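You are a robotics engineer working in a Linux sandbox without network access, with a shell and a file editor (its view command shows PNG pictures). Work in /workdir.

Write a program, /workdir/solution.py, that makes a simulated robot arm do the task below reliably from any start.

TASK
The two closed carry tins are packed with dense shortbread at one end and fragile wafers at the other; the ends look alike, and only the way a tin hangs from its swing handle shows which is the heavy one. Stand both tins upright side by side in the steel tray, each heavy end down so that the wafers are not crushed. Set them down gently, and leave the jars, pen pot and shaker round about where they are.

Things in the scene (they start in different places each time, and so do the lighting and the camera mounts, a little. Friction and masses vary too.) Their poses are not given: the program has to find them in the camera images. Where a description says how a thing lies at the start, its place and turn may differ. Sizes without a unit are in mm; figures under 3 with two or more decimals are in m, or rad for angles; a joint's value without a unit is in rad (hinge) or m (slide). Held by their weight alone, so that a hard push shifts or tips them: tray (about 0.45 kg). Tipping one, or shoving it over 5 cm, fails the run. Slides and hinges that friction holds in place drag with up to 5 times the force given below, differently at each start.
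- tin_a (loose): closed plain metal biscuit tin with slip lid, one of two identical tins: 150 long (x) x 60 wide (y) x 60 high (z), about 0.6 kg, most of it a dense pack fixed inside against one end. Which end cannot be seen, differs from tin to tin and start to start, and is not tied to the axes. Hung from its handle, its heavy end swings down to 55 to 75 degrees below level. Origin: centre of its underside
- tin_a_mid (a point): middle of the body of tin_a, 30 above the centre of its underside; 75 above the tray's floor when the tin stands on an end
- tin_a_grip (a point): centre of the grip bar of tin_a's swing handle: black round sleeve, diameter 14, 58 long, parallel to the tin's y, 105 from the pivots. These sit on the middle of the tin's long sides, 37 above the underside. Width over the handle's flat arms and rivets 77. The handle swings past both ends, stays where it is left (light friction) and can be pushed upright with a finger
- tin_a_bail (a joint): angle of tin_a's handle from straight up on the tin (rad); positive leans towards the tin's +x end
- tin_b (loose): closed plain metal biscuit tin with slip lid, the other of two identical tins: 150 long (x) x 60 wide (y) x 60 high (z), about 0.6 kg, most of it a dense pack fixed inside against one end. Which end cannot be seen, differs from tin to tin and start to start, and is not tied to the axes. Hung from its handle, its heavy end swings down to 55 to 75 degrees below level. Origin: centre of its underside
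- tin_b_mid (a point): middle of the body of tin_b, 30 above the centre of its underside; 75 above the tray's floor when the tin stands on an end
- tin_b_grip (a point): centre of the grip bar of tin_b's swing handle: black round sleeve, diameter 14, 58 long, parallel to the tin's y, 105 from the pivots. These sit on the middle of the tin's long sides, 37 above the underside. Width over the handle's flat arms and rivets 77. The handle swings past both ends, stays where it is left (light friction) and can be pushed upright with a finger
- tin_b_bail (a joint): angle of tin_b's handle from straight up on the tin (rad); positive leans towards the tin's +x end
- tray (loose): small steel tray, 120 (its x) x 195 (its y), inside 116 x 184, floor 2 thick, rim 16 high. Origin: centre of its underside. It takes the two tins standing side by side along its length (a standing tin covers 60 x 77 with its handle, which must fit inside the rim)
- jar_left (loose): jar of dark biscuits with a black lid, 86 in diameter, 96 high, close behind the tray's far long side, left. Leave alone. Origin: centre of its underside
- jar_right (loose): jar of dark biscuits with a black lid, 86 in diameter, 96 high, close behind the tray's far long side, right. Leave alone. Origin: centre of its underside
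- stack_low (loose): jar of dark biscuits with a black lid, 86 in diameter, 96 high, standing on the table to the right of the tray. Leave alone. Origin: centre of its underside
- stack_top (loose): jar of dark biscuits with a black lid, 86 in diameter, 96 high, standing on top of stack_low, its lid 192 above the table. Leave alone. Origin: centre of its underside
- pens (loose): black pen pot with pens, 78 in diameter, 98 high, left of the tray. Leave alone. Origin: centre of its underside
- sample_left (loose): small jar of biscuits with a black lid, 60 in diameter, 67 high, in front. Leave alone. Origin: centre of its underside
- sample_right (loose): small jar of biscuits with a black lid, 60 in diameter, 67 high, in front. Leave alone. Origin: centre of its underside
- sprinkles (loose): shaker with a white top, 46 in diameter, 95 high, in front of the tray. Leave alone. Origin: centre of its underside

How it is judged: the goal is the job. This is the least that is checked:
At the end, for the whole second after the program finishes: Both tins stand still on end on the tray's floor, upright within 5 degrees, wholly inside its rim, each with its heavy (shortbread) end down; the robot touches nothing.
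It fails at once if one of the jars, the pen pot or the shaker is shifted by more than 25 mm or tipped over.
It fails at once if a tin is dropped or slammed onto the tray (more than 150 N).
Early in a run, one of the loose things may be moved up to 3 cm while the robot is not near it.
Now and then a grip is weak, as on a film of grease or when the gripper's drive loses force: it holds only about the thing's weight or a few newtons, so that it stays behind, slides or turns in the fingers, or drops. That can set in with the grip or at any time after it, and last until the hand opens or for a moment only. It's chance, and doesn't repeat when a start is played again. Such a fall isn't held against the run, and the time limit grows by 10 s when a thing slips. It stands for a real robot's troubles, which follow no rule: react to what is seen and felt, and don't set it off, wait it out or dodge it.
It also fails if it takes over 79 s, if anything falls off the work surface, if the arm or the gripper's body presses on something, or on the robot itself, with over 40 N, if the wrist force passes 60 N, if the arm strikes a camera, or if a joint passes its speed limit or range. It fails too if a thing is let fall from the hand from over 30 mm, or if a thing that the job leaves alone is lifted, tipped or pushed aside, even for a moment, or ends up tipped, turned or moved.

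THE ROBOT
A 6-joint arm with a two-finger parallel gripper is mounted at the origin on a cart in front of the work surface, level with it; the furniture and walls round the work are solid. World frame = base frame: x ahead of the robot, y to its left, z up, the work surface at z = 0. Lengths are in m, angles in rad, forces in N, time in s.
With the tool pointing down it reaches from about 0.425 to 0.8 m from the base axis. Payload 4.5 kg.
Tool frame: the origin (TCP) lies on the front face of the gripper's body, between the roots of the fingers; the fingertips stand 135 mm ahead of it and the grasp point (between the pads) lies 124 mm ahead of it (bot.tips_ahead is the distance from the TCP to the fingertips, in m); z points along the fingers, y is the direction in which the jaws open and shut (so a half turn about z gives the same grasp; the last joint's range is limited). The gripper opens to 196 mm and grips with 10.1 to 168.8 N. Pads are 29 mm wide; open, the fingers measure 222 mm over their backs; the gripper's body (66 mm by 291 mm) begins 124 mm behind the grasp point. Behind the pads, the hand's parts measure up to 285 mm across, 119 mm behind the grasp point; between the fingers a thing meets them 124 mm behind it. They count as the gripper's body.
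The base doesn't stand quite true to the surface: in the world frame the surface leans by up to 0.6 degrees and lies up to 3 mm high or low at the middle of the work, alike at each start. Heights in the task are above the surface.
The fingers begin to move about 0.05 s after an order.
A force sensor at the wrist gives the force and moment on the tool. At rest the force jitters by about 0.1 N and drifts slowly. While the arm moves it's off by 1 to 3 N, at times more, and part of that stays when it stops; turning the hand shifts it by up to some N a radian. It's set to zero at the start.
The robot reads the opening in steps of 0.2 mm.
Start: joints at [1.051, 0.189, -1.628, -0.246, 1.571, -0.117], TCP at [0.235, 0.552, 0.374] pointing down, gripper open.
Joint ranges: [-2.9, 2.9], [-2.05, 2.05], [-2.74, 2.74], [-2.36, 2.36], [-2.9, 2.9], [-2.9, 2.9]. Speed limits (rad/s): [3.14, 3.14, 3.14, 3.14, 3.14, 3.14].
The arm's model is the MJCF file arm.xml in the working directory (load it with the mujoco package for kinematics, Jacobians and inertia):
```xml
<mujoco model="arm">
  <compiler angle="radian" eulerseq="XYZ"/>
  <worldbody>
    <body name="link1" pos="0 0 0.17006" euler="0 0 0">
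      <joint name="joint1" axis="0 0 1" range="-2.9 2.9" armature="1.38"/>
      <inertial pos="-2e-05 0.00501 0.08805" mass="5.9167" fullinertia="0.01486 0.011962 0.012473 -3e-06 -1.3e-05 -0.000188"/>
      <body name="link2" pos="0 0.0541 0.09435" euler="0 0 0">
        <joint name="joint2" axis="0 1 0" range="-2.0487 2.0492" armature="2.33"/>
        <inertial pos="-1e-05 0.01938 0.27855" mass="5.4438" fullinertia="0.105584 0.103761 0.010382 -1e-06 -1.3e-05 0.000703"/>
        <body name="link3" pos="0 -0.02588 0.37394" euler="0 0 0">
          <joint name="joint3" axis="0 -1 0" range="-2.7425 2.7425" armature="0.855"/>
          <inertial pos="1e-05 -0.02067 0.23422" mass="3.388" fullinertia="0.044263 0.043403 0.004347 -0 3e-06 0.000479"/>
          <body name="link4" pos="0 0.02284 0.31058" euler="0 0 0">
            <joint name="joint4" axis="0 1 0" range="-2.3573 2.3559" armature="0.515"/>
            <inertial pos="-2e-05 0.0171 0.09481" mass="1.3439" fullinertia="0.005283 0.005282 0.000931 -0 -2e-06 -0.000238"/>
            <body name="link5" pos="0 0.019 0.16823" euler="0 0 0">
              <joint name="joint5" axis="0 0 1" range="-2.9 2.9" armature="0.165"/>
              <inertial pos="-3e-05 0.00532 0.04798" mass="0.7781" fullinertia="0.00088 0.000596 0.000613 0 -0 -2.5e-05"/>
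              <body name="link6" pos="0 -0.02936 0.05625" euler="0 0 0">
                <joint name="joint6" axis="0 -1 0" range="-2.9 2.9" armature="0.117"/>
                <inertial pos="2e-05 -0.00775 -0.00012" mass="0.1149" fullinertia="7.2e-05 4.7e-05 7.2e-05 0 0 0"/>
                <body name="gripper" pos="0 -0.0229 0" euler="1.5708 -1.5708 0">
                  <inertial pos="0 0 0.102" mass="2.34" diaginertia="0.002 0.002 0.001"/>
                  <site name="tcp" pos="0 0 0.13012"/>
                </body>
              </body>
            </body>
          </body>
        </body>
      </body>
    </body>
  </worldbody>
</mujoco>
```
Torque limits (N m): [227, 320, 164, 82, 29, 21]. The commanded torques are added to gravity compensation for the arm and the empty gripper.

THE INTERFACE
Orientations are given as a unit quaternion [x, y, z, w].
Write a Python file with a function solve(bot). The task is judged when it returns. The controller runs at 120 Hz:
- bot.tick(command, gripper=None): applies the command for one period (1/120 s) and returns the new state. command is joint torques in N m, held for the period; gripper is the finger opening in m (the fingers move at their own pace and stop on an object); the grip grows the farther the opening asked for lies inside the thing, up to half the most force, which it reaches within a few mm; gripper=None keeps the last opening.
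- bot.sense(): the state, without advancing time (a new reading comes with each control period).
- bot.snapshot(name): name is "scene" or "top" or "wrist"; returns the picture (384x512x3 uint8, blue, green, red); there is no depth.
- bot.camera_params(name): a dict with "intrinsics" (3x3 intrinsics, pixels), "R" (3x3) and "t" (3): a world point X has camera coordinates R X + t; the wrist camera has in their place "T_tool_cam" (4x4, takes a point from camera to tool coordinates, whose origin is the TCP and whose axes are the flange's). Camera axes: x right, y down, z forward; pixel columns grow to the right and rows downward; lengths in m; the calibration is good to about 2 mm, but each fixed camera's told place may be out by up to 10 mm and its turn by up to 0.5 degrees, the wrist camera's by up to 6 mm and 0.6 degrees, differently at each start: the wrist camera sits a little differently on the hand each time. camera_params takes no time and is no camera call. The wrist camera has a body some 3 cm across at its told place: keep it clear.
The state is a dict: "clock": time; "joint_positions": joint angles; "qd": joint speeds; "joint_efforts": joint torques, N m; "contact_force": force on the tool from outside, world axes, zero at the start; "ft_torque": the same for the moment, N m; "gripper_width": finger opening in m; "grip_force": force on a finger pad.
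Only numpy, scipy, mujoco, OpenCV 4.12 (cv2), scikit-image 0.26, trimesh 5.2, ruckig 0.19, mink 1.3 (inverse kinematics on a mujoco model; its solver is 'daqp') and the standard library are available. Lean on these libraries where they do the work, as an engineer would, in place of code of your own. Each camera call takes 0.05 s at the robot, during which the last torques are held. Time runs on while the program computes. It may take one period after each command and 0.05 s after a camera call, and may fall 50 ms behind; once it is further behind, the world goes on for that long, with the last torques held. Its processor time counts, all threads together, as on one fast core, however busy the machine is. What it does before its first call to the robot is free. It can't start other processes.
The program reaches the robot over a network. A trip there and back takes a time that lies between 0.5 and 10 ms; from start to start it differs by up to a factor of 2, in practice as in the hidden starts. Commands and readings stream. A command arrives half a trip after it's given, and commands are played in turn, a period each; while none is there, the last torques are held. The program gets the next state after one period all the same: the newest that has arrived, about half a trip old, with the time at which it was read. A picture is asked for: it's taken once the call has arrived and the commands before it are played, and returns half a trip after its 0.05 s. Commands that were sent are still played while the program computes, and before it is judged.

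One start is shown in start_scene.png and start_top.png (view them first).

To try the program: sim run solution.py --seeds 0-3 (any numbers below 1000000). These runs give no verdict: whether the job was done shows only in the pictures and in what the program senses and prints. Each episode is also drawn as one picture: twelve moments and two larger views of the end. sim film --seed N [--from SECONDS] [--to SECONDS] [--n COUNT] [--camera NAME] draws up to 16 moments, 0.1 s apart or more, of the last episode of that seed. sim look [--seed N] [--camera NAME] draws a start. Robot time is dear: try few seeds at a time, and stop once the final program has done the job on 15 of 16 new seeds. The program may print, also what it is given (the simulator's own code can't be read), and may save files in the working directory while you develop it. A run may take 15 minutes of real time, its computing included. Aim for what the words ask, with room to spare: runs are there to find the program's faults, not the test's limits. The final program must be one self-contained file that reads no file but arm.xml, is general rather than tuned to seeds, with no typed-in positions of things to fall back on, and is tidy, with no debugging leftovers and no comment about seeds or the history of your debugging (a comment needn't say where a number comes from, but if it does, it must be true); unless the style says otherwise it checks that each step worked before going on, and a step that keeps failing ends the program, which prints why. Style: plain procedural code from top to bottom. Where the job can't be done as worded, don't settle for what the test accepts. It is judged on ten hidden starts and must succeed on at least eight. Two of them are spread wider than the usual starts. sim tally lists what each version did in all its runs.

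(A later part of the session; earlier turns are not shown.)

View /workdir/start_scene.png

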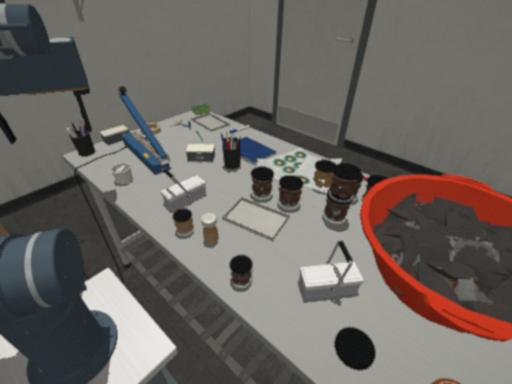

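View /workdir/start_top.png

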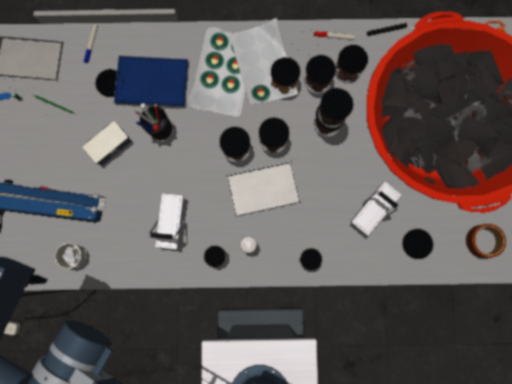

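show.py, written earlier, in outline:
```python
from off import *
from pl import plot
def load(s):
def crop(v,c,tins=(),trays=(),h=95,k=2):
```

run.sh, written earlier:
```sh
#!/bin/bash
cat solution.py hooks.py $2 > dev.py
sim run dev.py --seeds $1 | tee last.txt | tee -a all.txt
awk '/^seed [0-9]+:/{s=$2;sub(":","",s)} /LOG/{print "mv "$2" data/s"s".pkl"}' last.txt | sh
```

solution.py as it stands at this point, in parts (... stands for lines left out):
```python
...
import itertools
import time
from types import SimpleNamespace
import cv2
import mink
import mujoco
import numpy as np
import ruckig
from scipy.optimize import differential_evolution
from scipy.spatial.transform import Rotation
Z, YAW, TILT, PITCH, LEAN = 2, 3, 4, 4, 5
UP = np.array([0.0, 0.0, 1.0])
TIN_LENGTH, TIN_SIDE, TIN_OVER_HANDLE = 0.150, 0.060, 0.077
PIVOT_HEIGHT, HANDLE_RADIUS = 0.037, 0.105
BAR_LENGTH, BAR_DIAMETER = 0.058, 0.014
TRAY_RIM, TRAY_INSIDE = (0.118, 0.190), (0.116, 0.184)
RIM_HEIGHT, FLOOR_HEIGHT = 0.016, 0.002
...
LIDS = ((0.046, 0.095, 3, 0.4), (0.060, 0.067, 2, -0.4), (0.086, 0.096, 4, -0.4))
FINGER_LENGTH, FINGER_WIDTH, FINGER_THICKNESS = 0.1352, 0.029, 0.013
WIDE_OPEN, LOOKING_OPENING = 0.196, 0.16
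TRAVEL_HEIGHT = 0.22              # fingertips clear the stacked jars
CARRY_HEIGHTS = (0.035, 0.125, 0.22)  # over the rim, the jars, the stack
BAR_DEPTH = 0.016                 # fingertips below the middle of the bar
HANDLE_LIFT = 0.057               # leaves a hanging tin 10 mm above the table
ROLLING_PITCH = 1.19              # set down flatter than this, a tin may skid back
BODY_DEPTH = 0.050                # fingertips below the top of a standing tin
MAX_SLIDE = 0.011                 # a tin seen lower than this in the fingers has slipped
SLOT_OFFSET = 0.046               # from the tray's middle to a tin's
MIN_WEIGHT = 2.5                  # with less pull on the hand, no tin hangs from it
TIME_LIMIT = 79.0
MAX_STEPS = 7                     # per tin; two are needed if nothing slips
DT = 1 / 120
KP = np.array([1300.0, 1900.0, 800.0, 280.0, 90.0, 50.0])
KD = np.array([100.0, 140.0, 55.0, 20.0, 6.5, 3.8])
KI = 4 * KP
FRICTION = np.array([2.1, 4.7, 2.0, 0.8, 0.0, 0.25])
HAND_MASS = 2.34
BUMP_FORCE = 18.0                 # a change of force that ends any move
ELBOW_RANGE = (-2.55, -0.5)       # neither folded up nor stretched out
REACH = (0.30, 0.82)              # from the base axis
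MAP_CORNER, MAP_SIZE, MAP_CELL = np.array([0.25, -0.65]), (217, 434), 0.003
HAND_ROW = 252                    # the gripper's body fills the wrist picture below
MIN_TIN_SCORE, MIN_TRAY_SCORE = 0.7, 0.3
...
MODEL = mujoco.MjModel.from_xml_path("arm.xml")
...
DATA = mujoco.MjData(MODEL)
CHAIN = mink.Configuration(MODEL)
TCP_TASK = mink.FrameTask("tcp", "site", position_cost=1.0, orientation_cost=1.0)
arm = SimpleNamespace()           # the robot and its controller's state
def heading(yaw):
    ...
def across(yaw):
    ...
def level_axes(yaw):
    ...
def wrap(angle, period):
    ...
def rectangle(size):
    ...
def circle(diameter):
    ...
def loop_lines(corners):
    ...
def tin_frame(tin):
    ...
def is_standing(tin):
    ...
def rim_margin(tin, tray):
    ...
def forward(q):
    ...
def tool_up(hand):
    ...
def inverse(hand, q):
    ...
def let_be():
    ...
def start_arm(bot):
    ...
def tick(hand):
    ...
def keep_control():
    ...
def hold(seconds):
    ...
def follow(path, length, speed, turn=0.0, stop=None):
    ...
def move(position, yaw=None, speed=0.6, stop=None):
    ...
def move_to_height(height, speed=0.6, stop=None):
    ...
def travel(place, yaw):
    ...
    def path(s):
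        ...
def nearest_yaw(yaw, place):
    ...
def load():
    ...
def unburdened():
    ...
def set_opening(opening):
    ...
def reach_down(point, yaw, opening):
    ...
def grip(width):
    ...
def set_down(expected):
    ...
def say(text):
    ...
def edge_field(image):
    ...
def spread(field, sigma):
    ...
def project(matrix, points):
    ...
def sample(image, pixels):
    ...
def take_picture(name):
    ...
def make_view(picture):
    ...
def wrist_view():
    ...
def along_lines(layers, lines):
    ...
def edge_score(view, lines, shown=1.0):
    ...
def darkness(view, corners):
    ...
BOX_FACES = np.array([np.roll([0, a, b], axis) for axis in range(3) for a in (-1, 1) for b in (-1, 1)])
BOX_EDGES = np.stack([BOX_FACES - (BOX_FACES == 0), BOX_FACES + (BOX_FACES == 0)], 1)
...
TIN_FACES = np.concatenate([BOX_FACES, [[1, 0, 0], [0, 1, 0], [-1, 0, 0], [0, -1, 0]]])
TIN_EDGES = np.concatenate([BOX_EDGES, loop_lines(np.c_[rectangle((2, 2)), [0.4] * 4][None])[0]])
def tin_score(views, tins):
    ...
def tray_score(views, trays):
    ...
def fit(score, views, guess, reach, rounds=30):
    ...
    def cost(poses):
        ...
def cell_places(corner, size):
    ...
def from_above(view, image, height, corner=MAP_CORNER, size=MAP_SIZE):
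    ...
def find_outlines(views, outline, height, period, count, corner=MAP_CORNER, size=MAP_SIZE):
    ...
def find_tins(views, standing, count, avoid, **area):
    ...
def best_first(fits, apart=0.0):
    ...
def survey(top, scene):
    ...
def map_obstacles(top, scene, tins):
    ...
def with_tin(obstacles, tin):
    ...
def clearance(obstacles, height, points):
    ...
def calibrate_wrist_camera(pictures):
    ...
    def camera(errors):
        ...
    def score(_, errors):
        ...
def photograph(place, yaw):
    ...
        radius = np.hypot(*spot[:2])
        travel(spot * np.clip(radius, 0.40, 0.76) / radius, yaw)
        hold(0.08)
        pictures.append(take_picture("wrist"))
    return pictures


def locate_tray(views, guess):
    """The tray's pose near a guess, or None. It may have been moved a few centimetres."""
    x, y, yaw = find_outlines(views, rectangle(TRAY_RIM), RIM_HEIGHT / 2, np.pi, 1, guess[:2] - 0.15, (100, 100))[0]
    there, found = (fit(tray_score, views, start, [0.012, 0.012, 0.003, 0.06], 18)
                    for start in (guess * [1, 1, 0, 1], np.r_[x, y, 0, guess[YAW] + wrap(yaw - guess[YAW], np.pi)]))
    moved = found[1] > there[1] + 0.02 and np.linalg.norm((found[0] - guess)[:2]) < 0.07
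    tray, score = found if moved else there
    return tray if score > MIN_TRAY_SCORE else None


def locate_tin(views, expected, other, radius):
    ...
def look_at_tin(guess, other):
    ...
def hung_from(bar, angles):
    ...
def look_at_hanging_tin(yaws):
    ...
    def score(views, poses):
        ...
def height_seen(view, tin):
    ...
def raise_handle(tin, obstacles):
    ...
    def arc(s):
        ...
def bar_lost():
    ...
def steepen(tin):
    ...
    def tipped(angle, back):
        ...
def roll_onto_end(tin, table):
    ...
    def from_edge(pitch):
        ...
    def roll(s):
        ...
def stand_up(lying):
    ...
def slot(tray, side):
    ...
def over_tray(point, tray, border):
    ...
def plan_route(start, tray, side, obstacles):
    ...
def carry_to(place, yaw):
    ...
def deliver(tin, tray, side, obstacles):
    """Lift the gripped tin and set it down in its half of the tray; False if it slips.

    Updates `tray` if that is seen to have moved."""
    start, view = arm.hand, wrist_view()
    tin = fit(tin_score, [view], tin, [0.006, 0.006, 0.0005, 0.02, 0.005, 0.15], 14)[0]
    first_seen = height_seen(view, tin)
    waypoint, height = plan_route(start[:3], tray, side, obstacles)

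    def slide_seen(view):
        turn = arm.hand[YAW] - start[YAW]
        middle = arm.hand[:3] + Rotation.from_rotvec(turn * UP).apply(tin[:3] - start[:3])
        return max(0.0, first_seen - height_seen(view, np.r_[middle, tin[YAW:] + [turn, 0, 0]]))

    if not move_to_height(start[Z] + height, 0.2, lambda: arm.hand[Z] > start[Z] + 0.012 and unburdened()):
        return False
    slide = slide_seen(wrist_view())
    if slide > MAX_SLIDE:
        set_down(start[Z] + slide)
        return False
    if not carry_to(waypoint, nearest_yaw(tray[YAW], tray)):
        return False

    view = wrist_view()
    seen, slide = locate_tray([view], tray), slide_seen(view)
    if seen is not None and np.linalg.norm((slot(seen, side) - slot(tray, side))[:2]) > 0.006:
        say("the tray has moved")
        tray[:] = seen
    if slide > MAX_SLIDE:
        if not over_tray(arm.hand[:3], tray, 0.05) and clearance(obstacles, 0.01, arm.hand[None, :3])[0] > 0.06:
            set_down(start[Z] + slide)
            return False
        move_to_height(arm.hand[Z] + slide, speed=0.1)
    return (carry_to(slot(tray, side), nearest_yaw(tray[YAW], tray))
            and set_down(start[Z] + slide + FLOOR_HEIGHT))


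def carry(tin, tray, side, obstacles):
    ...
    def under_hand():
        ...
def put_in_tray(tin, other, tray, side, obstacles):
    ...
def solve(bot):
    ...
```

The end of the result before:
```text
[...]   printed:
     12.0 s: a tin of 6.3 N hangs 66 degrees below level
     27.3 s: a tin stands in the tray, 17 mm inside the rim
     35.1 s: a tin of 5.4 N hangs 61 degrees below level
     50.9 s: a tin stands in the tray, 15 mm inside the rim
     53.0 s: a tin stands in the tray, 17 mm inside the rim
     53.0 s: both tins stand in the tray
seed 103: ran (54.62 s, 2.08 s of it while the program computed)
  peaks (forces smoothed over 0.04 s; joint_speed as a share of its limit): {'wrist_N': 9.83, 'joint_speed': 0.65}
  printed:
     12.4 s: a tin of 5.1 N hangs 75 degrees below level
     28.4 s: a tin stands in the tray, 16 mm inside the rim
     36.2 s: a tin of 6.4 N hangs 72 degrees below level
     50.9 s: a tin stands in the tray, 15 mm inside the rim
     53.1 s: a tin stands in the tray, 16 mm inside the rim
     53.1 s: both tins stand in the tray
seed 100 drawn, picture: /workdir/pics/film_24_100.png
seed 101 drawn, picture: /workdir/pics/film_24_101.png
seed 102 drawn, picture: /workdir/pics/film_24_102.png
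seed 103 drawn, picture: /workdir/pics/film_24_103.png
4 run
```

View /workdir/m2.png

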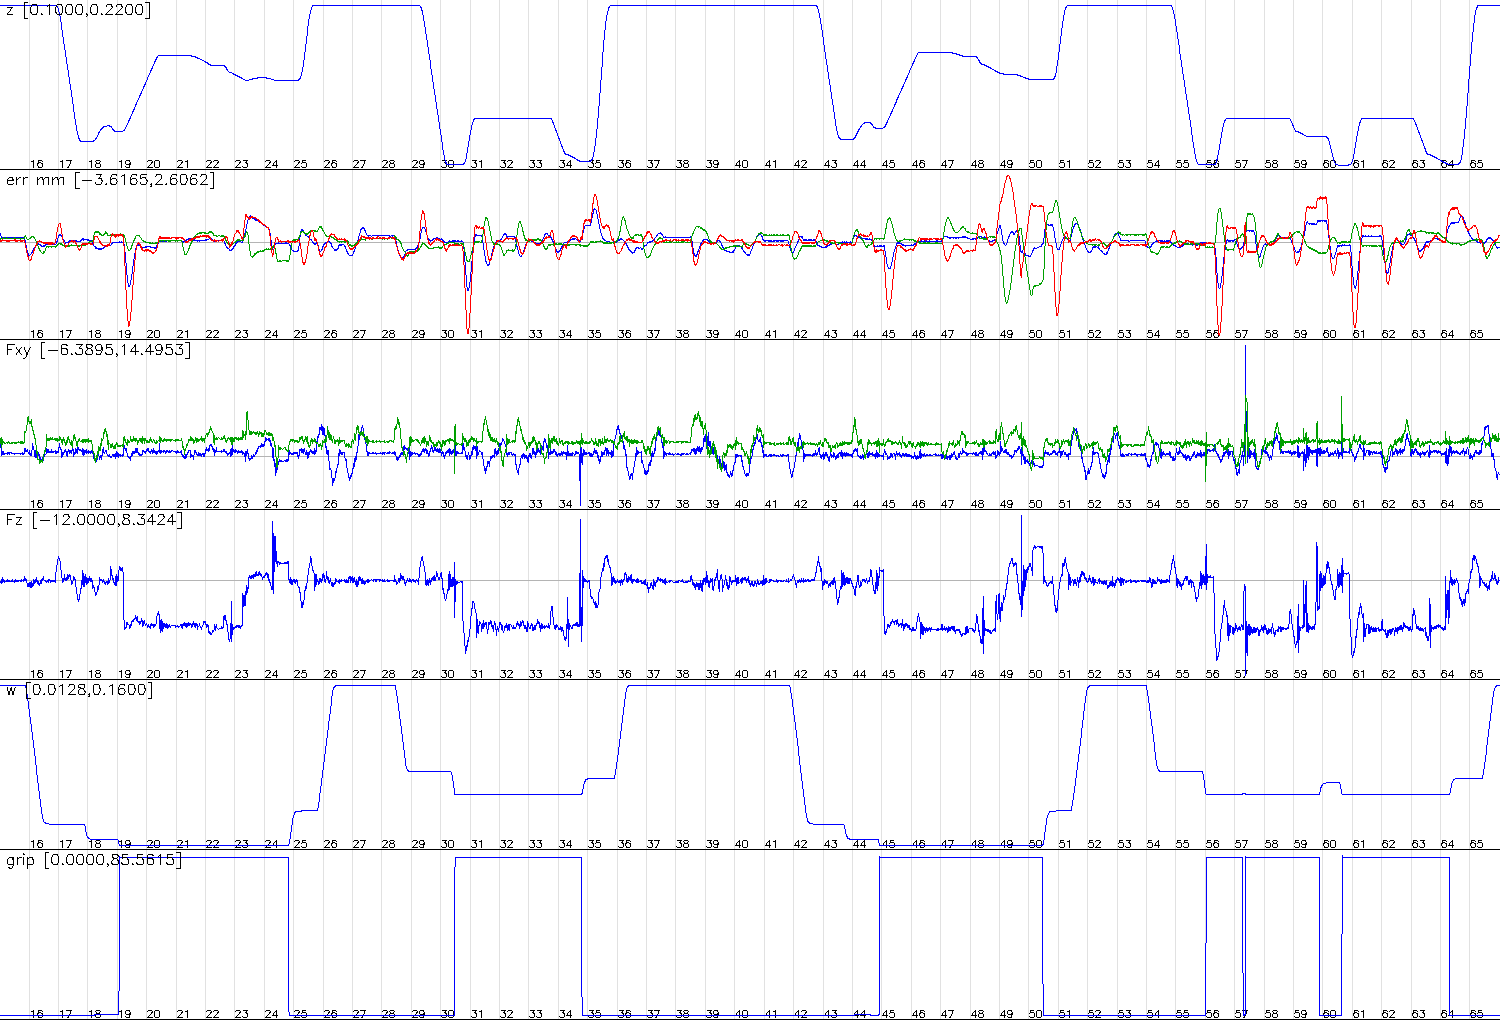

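```bash
cd /workdir; sim run solution.py --seeds 104-109
```

```text
seed 104: ran (55.67 s, 2.05 s of it while the program computed)
  peaks (forces smoothed over 0.04 s; joint_speed as a share of its limit): {'wrist_N': 9.61, 'joint_speed': 0.64}
  printed:
     12.0 s: a tin of 6.0 N hangs 56 degrees below level
     28.5 s: a tin stands in the tray, 16 mm inside the rim
     36.8 s: a tin of 6.3 N hangs 73 degrees below level
     52.0 s: a tin stands in the tray, 16 mm inside the rim
     54.2 s: a tin stands in the tray, 17 mm inside the rim
     54.2 s: both tins stand in the tray
seed 105: ran (55.74 s, 1.92 s of it while the program computed)
  peaks (forces smoothed over 0.04 s; joint_speed as a share of its limit): {'wrist_N': 10.11, 'joint_speed': 0.63}
  printed:
     11.3 s: a tin of 5.2 N hangs 71 degrees below level
     25.9 s: a tin stands in the tray, 14 mm inside the rim
     34.1 s: a tin of 5.8 N hangs 63 degrees below level
     52.0 s: a tin stands in the tray, 16 mm inside the rim
     54.2 s: a tin stands in the tray, 14 mm inside the rim
     54.2 s: both tins stand in the tray
seed 106: ran (54.42 s, 2.04 s of it while the program computed)
  peaks (forces smoothed over 0.04 s; joint_speed as a share of its limit): {'wrist_N': 9.25, 'joint_speed': 0.65}
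  printed:
     11.7 s: a tin of 5.8 N hangs 55 degrees below level
     27.0 s: a tin stands in the tray, 15 mm inside the rim
     34.6 s: a tin of 5.6 N hangs 59 degrees below level
     50.7 s: a tin stands in the tray, 16 mm inside the rim
     52.9 s: a tin stands in the tray, 15 mm inside the rim
     52.9 s: both tins stand in the tray
seed 107: ran (54.44 s, 1.88 s of it while the program computed)
  peaks (forces smoothed over 0.04 s; joint_speed as a share of its limit): {'wrist_N': 9.56, 'joint_speed': 0.66}
  printed:
     12.1 s: a tin of 6.1 N hangs 45 degrees below level
     28.7 s: a tin stands in the tray, 15 mm inside the rim
     36.8 s: a tin of 5.9 N hangs 72 degrees below level
     50.8 s: a tin stands in the tray, 17 mm inside the rim
     52.9 s: a tin stands in the tray, 15 mm inside the rim
     52.9 s: both tins stand in the tray
seed 108: ran (55.56 s, 1.77 s of it while the program computed)
  peaks (forces smoothed over 0.04 s; joint_speed as a share of its limit): {'wrist_N': 9.06, 'joint_speed': 0.65}
  printed:
     12.1 s: a tin of 5.1 N hangs 51 degrees below level
     28.0 s: a tin stands in the tray, 16 mm inside the rim
     36.6 s: a tin of 5.4 N hangs 77 degrees below level
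     51.8 s: a tin stands in the tray, 16 mm inside the rim
     54.1 s: a tin stands in the tray, 16 mm inside the rim
     54.1 s: both tins stand in the tray
seed 109: ran (55.73 s, 1.84 s of it while the program computed)
  peaks (forces smoothed over 0.04 s; joint_speed as a share of its limit): {'wrist_N': 9.59, 'joint_speed': 0.64}
  printed:
     11.5 s: a tin of 6.2 N hangs 56 degrees below level
     27.9 s: a tin stands in the tray, 15 mm inside the rim
     35.6 s: a tin of 5.9 N hangs 58 degrees below level
     52.0 s: a tin stands in the tray, 16 mm inside the rim
     54.2 s: a tin stands in the tray, 16 mm inside the rim
     54.2 s: both tins stand in the tray
seed 104 drawn, picture: /workdir/pics/film_30_104.png
seed 105 drawn, picture: /workdir/pics/film_30_105.png
seed 106 drawn, picture: /workdir/pics/film_30_106.png
seed 107 drawn, picture: /workdir/pics/film_30_107.png
seed 108 drawn, picture: /workdir/pics/film_30_108.png
seed 109 drawn, picture: /workdir/pics/film_30_109.png
6 run
```

```bash
cd /workdir; sim tally | tail -8; ls pics | grep film_ | tail -30 | tr '\n' ' '; ls pics/film_*_110.png 2>/dev/null || sim run solution.py --seeds 110-115
```

```text
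version 3, dev.py: 1 runs, on seeds 0; peak wrist force 61 N, highest fall 2 mm, largest shift of a thing to be left alone 174 mm
version 4, dev.py: 3 runs, on seeds 0-2; peak wrist force 12 N, highest fall 33 mm, largest shift of a thing to be left alone 349 mm
version 5, dev.py: 5 runs, on seeds 2,11,20,23,25; peak wrist force 11 N, highest fall 2 mm, largest shift of a thing to be left alone 448 mm
version 6, dev.py: 1 runs, on seeds 25; peak wrist force 11 N, highest fall 21 mm, largest shift of a thing to be left alone 452 mm
version 7, dev.py: 1 runs, on seeds 3; peak wrist force 11 N, highest fall 6 mm, largest shift of a thing to be left alone 226 mm
version 8, dev.py: 5 runs, on seeds 28,33-34,36,40; peak wrist force 11 N, highest fall 2 mm, largest shift of a thing to be left alone 402 mm
version 9, dev.py: 1 runs, on seeds 4; peak wrist force 12 N, highest fall 24 mm, largest shift of a thing to be left alone 375 mm
version 10, solution.py as it stands: 10 runs, on seeds 100-109; peak wrist force 10 N, highest fall 2 mm, largest shift of a thing to be left alone 438 mm
film_12_11.png film_12_20.png film_12_23.png film_12_25.png film_13_25.png film_14_3.png film_19_28.png film_19_33.png film_19_34.png film_19_36.png film_19_40.png film_1_0.png film_20_4.png film_24_100.png film_24_101.png film_24_102.png film_24_103.png film_2_0.png film_30_104.png film_30_105.png film_30_106.png film_30_107.png film_30_108.png film_30_109.png film_3_1.png film_4_0.png film_7_0.png film_7_1.png film_7_2.png film_8_2.png seed 110: ran (53.66 s, 1.84 s of it while the program computed)
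  peaks (forces smoothed over 0.04 s; joint_speed as a share of its limit): {'wrist_N': 9.79, 'joint_speed': 0.65}
  printed:
     11.4 s: a tin of 6.1 N hangs 75 degrees below level
     26.3 s: a tin stands in the tray, 16 mm inside the rim
     33.9 s: a tin of 5.6 N hangs 74 degrees below level
     49.9 s: a tin stands in the tray, 16 mm inside the rim
     52.2 s: a tin stands in the tray, 16 mm inside the rim
     52.2 s: both tins stand in the tray
seed 111: ran (58.33 s, 1.62 s of it while the program computed)
  peaks (forces smoothed over 0.04 s; joint_speed as a share of its limit): {'wrist_N': 10.04, 'joint_speed': 0.65}
  printed:
     12.8 s: a tin of 5.8 N hangs 70 degrees below level
     31.1 s: a tin stands in the tray, 15 mm inside the rim
     39.5 s: a tin of 6.2 N hangs 52 degrees below level
     54.7 s: a tin stands in the tray, 16 mm inside the rim
     56.8 s: a tin stands in the tray, 15 mm inside the rim
     56.8 s: both tins stand in the tray
seed 112: ran (52.84 s, 1.87 s of it while the program computed)
  peaks (forces smoothed over 0.04 s; joint_speed as a share of its limit): {'wrist_N': 9.23, 'joint_speed': 0.65}
  printed:
     11.3 s: a tin of 5.9 N hangs 74 degrees below level
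     26.1 s: a tin stands in the tray, 16 mm inside the rim
     34.6 s: a tin of 5.6 N hangs 74 degrees below level
     49.1 s: a tin stands in the tray, 16 mm inside the rim
     51.3 s: a tin stands in the tray, 16 mm inside the rim
     51.3 s: both tins stand in the tray
seed 113: ran (56.55 s, 1.77 s of it while the program computed)
  peaks (forces smoothed over 0.04 s; joint_speed as a share of its limit): {'wrist_N': 9.31, 'joint_speed': 0.65}
  printed:
     12.0 s: a tin of 5.9 N hangs 58 degrees below level
     28.0 s: a tin stands in the tray, 16 mm inside the rim
     35.9 s: a tin of 5.8 N hangs 65 degrees below level
     44.7 s: the tin slipped
     52.8 s: a tin stands in the tray, 15 mm inside the rim
     55.0 s: a tin stands in the tray, 16 mm inside the rim
     55.0 s: both tins stand in the tray
seed 114: ran (53.38 s, 1.92 s of it while the program computed)
  peaks (forces smoothed over 0.04 s; joint_speed as a share of its limit): {'wrist_N': 9.82, 'joint_speed': 0.63}
  printed:
     12.0 s: a tin of 6.2 N hangs 74 degrees below level
     26.9 s: a tin stands in the tray, 16 mm inside the rim
     34.3 s: a tin of 5.7 N hangs 53 degrees below level
     49.7 s: a tin stands in the tray, 14 mm inside the rim
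     51.9 s: a tin stands in the tray, 16 mm inside the rim
     51.9 s: both tins stand in the tray
seed 115: ran (56.71 s, 1.88 s of it while the program computed)
  peaks (forces smoothed over 0.04 s; joint_speed as a share of its limit): {'wrist_N': 10.18, 'joint_speed': 0.64}
  printed:
     11.6 s: a tin of 6.3 N hangs 58 degrees below level
     28.9 s: a tin stands in the tray, 16 mm inside the rim
     36.7 s: a tin of 5.7 N hangs 52 degrees below level
     53.1 s: a tin stands in the tray, 15 mm inside the rim
     55.2 s: a tin stands in the tray, 16 mm inside the rim
     55.2 s: both tins stand in the tray
seed 110 drawn, picture: /workdir/pics/film_36_110.png
seed 111 drawn, picture: /workdir/pics/film_36_111.png
seed 112 drawn, picture: /workdir/pics/film_36_112.png
seed 113 drawn, picture: /workdir/pics/film_36_113.png
seed 114 drawn, picture: /workdir/pics/film_36_114.png
seed 115 drawn, picture: /workdir/pics/film_36_115.png
6 run
```

```bash
cd /workdir; sim tally; cat > t3.py <<'E'
from show import *
import glob
for s in (11,20,23,25,3,28,33,34,36,40,4):
    C=pickle.load(open(f'data/s{s}.pkl','rb'))['C'];T=[c for c in C if c[0]=='locate_tin'];r=[]
    b=[i for i,c in enumerate(T) if c[4][0][1]<-.1 and c[4][0][4]<.5][0]
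    for a,e in ((T[0],T[b-1]),(T[b],[c for c in T[b:] if np.linalg.norm(c[4][0][:2]-T[b-1][4][0][:2])>.04][-1])):
        h=S.heading([c for c in C if c[0]=='look_at_hanging_tin' and c[1]>a[1]][0][4][3]);p,q=a[4][0][:3],e[4][0][:3]
        r.append([round(1000*np.linalg.norm(q-d*S.UP-p-d*h)) for d in (0,-.052)])
    print(s,'travel of [middle, light end] mm',r)
out=[]
for s in (28,33,34,36,40,4):
    P=pickle.load(open(f'data/s{s}.pkl','rb'))['P'];out+=[cv2.absdiff(P[i]['image'],P[i-2]['image']).clip(0,63)*4 for i in (0,1)]
sheet([cv2.resize(o,None,fx=.8,fy=.8) for o in out],'m.png')
out=[]
for s in range(100,116):
    f=cv2.imread(glob.glob(f'pics/film_*_{s}.png')[0]);a,b=f[:225,:300],f[450:675,900:]
    out+=[cv2.resize(f[675:985,80:520],(400,282)),cv2.resize((cv2.absdiff(a,b).clip(0,63)*4)[50:205,40:260],(400,282))]
sheet(out,'m2.png')
E
python t3.py; sim film --seed 113 --from 43 --to 48 --n 12
```

View /workdir/m.png

View /workdir/m2.png

```text
version 1, probe0.py: 1 runs, on seeds 0; peak wrist force 0 N, highest fall 0 mm, largest shift of a thing to be left alone 0 mm
version 2, probe1.py: 2 runs, on seeds 0-1; peak wrist force 15 N, highest fall 0 mm, largest shift of a thing to be left alone 0 mm
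version 3, dev.py: 1 runs, on seeds 0; peak wrist force 61 N, highest fall 2 mm, largest shift of a thing to be left alone 174 mm
version 4, dev.py: 3 runs, on seeds 0-2; peak wrist force 12 N, highest fall 33 mm, largest shift of a thing to be left alone 349 mm
version 5, dev.py: 5 runs, on seeds 2,11,20,23,25; peak wrist force 11 N, highest fall 2 mm, largest shift of a thing to be left alone 448 mm
version 6, dev.py: 1 runs, on seeds 25; peak wrist force 11 N, highest fall 21 mm, largest shift of a thing to be left alone 452 mm
version 7, dev.py: 1 runs, on seeds 3; peak wrist force 11 N, highest fall 6 mm, largest shift of a thing to be left alone 226 mm
version 8, dev.py: 5 runs, on seeds 28,33-34,36,40; peak wrist force 11 N, highest fall 2 mm, largest shift of a thing to be left alone 402 mm
version 9, dev.py: 1 runs, on seeds 4; peak wrist force 12 N, highest fall 24 mm, largest shift of a thing to be left alone 375 mm
version 10, solution.py as it stands: 16 runs, on seeds 100-115; peak wrist force 10 N, highest fall 2 mm, largest shift of a thing to be left alone 619 mm
11 travel of [middle, light end] mm [[262, 294], [379, 346]]
20 travel of [middle, light end] mm [[215, 245], [203, 178]]
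23 travel of [middle, light end] mm [[203, 250], [206, 195]]
25 travel of [middle, light end] mm [[447, 418], [168, 204]]
3 travel of [middle, light end] mm [[197, 216], [199, 174]]
28 travel of [middle, light end] mm [[226, 232], [180, 227]]
33 travel of [middle, light end] mm [[234, 282], [340, 329]]
34 travel of [middle, light end] mm [[267, 233], [197, 251]]
36 travel of [middle, light end] mm [[190, 251], [342, 402]]
40 travel of [middle, light end] mm [[255, 231], [210, 275]]
4 travel of [middle, light end] mm [[291, 282], [319, 374]]
picture: /workdir/pics/part_0_113.png
```

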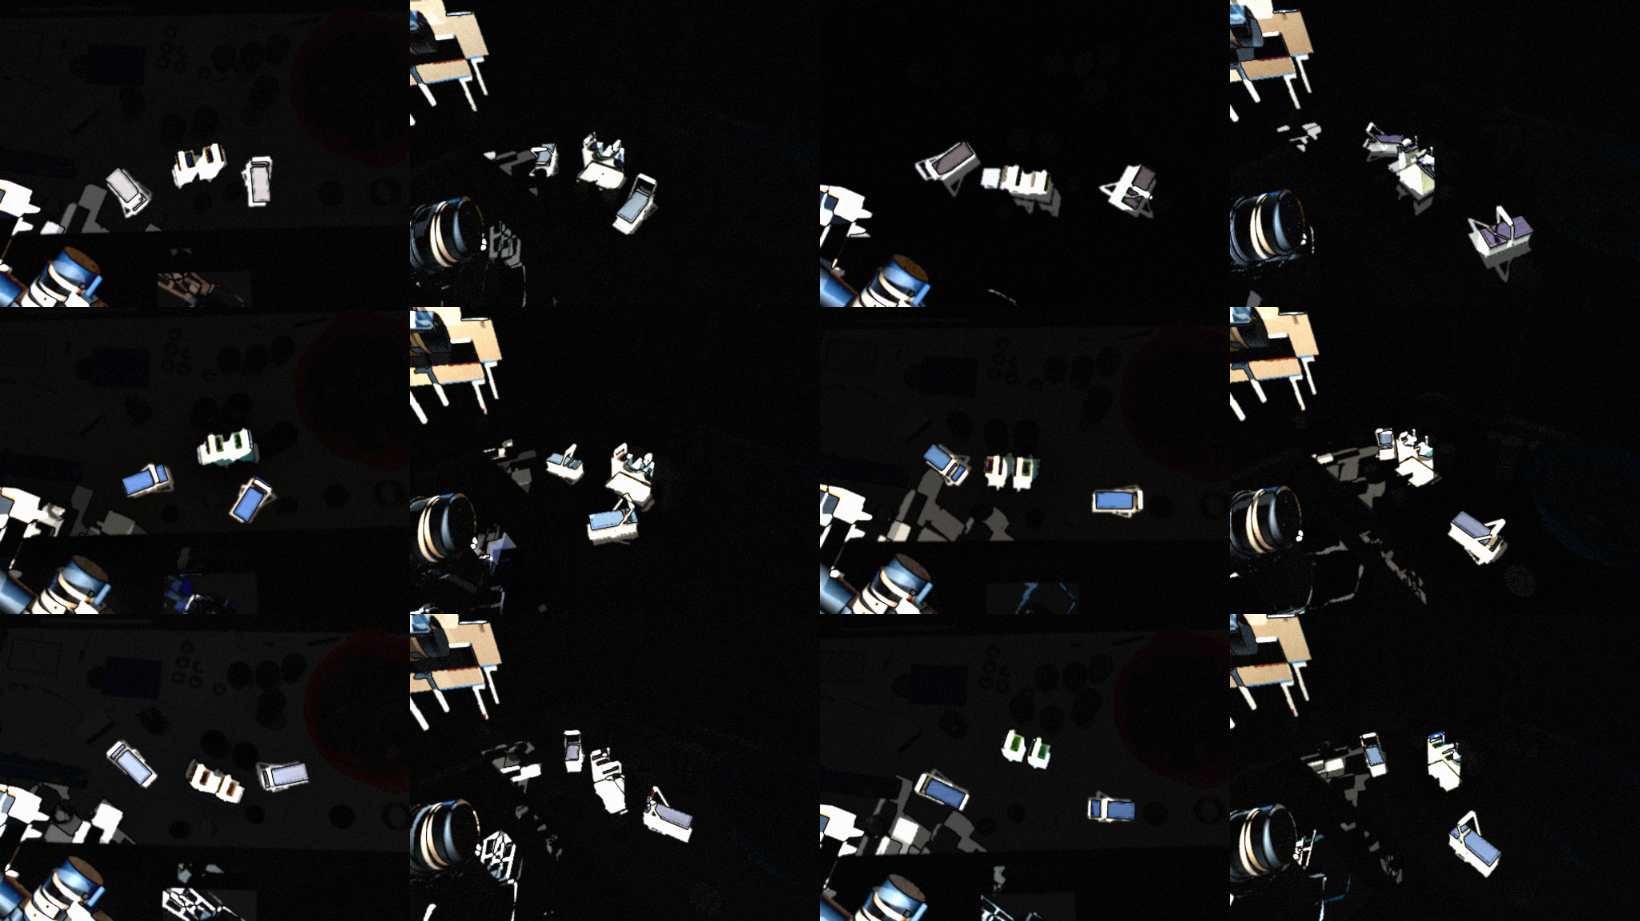

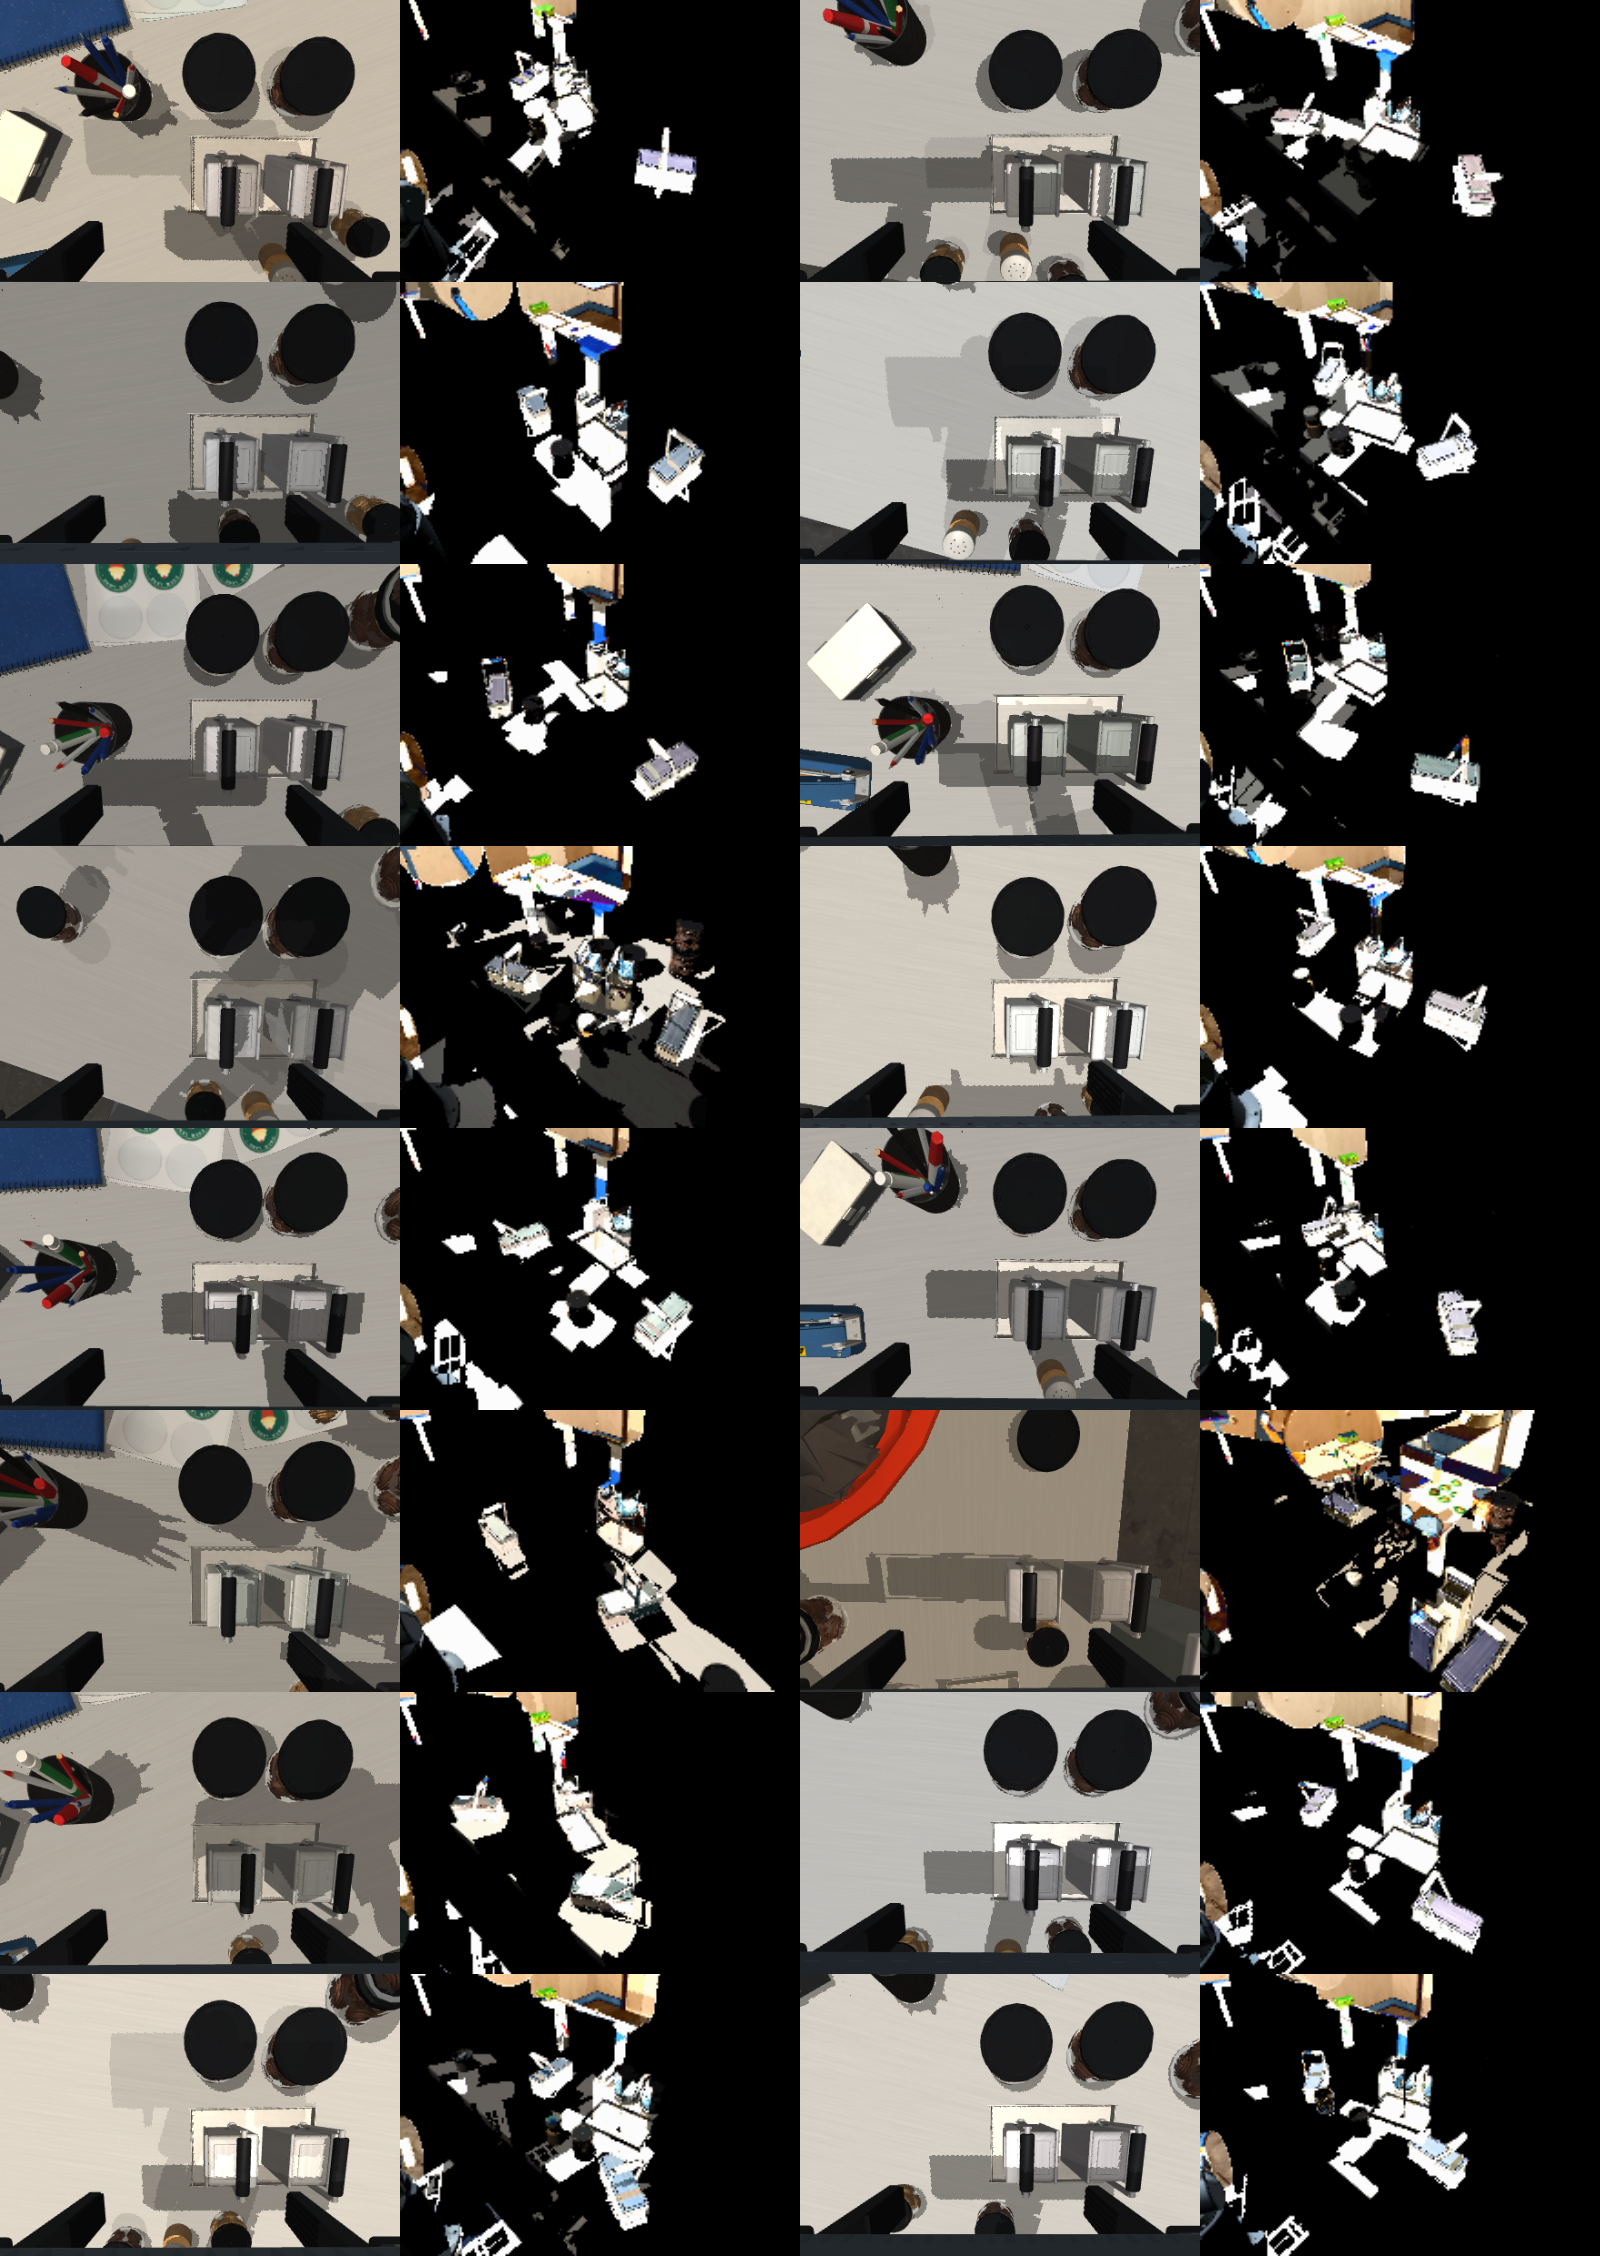

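```bash
cd /workdir; cat > early.py <<'E'

def put_in_tray(*a): raise RuntimeError('survey only')
E
./run.sh 111 early.py; cat > t4.py <<'E'
from show import *
for s in (0,1,2,3,4,11,20,23,25,28,33,34,36,40,111):
    D,V=load(s);print(s,'wrist',[round(float(S.tray_score([V[i] for i in c[2]],c[4][None])[0]),2) for c in D['C'] if c[0]=='locate_tray'][:3],end=' ')
    F=[]
    for k,(x,y,yaw) in enumerate(S.find_outlines([V[0]],S.rectangle(S.TRAY_RIM),.008,np.pi,16)):
        t,a=S.fit(S.tray_score,[V[0]],np.array([x,y,0,S.wrap(yaw,np.pi)]),[.006,.006,.002,.07],5);b=S.fit(S.tray_score,[V[1]],t,[.02,.02,.005,.04],6)[1];F.append((np.r_[t,k,a,b],a+b))
    print(*['(%.2f %.2f #%d %.2f %.2f)'%(*f[:2],*f[4:]) for f,_ in S.best_first(F,.05)[:3]])
out=[cv2.resize(v.image,None,fx=1.6,fy=1.6) for v in V[:4]]
for o,v in zip(out,V):draw_tray(o,v.matrix,D['C'][2][4],1.6)
sheet(out,'m.png',2)
E
python t4.py
```

View /workdir/m.png

View /workdir/pics/part_0_113.png

```text
seed 111: ran (8.85 s, 0.5 s of it while the program computed)
  peaks (forces smoothed over 0.04 s; joint_speed as a share of its limit): {'wrist_N': 3.88, 'joint_speed': 0.69}
  printed:
       [4.5-4.6] locate_tray [ 0.3941 -0.2548  0.0029 -1.5689] 
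      4.6 s: giving up: survey only
    LOG data/r_ef8da6.pkl
seed 111 drawn, picture: /workdir/pics/film_37_111.png
1 run
0 wrist [0.63, 0.55, 0.55] (0.50 0.05 #0 0.59 0.55) (0.52 0.10 #2 0.34 0.43) (0.69 0.40 #11 0.28 0.34)
1 wrist [0.71, 0.75, 0.74] (0.54 0.02 #0 0.61 0.72) (0.52 0.07 #14 0.33 0.40) (0.35 0.14 #2 0.34 0.29)
2 wrist [0.7, 0.72, 0.5] (0.52 0.02 #0 0.65 0.63) (0.36 0.07 #2 0.39 0.27) (0.36 0.12 #1 0.34 0.31)
3 wrist [0.67, 0.68, 0.47] (0.53 -0.03 #0 0.56 0.73) (0.35 -0.02 #1 0.38 0.25) (0.35 0.38 #7 0.32 0.30)
4 wrist [0.72, 0.72, 0.58] (0.63 -0.00 #0 0.69 0.73) (0.35 0.21 #3 0.34 0.24) (0.35 0.34 #8 0.31 0.26)
11 wrist [0.71, 0.72, 0.49] (0.49 0.10 #0 0.70 0.54) (0.69 -0.29 #12 0.34 0.35) (0.34 -0.25 #9 0.35 0.28)
20 wrist [0.59, 0.62, 0.5] (0.53 -0.02 #0 0.71 0.53) (0.35 0.05 #2 0.36 0.23) (0.35 -0.14 #11 0.34 0.25)
23 wrist [0.63, 0.62, 0.51] (0.53 -0.04 #1 0.64 0.60) (0.36 0.50 #2 0.42 0.33) (0.35 -0.31 #9 0.36 0.30)
25 wrist [0.69, 0.78, 0.5] (0.59 -0.09 #1 0.56 0.46) (0.35 0.16 #2 0.43 0.33) (0.35 0.21 #3 0.42 0.31)
28 wrist [0.66, 0.62, 0.55] (0.53 0.02 #0 0.65 0.59) (0.35 0.41 #2 0.35 0.29) (0.35 0.29 #7 0.30 0.32)
33 wrist [0.67, 0.7, 0.49] (0.48 0.02 #0 0.67 0.70) (0.35 -0.02 #2 0.37 0.32) (0.35 -0.09 #6 0.35 0.31)
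34 wrist [0.66, 0.66, 0.52] (0.58 -0.08 #0 0.63 0.65) (0.35 -0.33 #5 0.36 0.27) (0.35 0.37 #6 0.33 0.30)
36 wrist [0.68, 0.74, 0.58] (0.53 0.07 #0 0.65 0.69) (0.35 0.05 #2 0.38 0.29) (0.35 -0.08 #1 0.41 0.26)
40 wrist [0.67, 0.7, 0.38] (0.49 -0.02 #0 0.65 0.65) (0.34 0.56 #1 0.36 0.31) (0.34 -0.04 #4 0.35 0.29)
111 wrist [0.32] (0.50 -0.00 #5 0.33 0.45) (0.39 -0.27 #1 0.45 0.26) (0.36 -0.01 #0 0.39 0.30)
```

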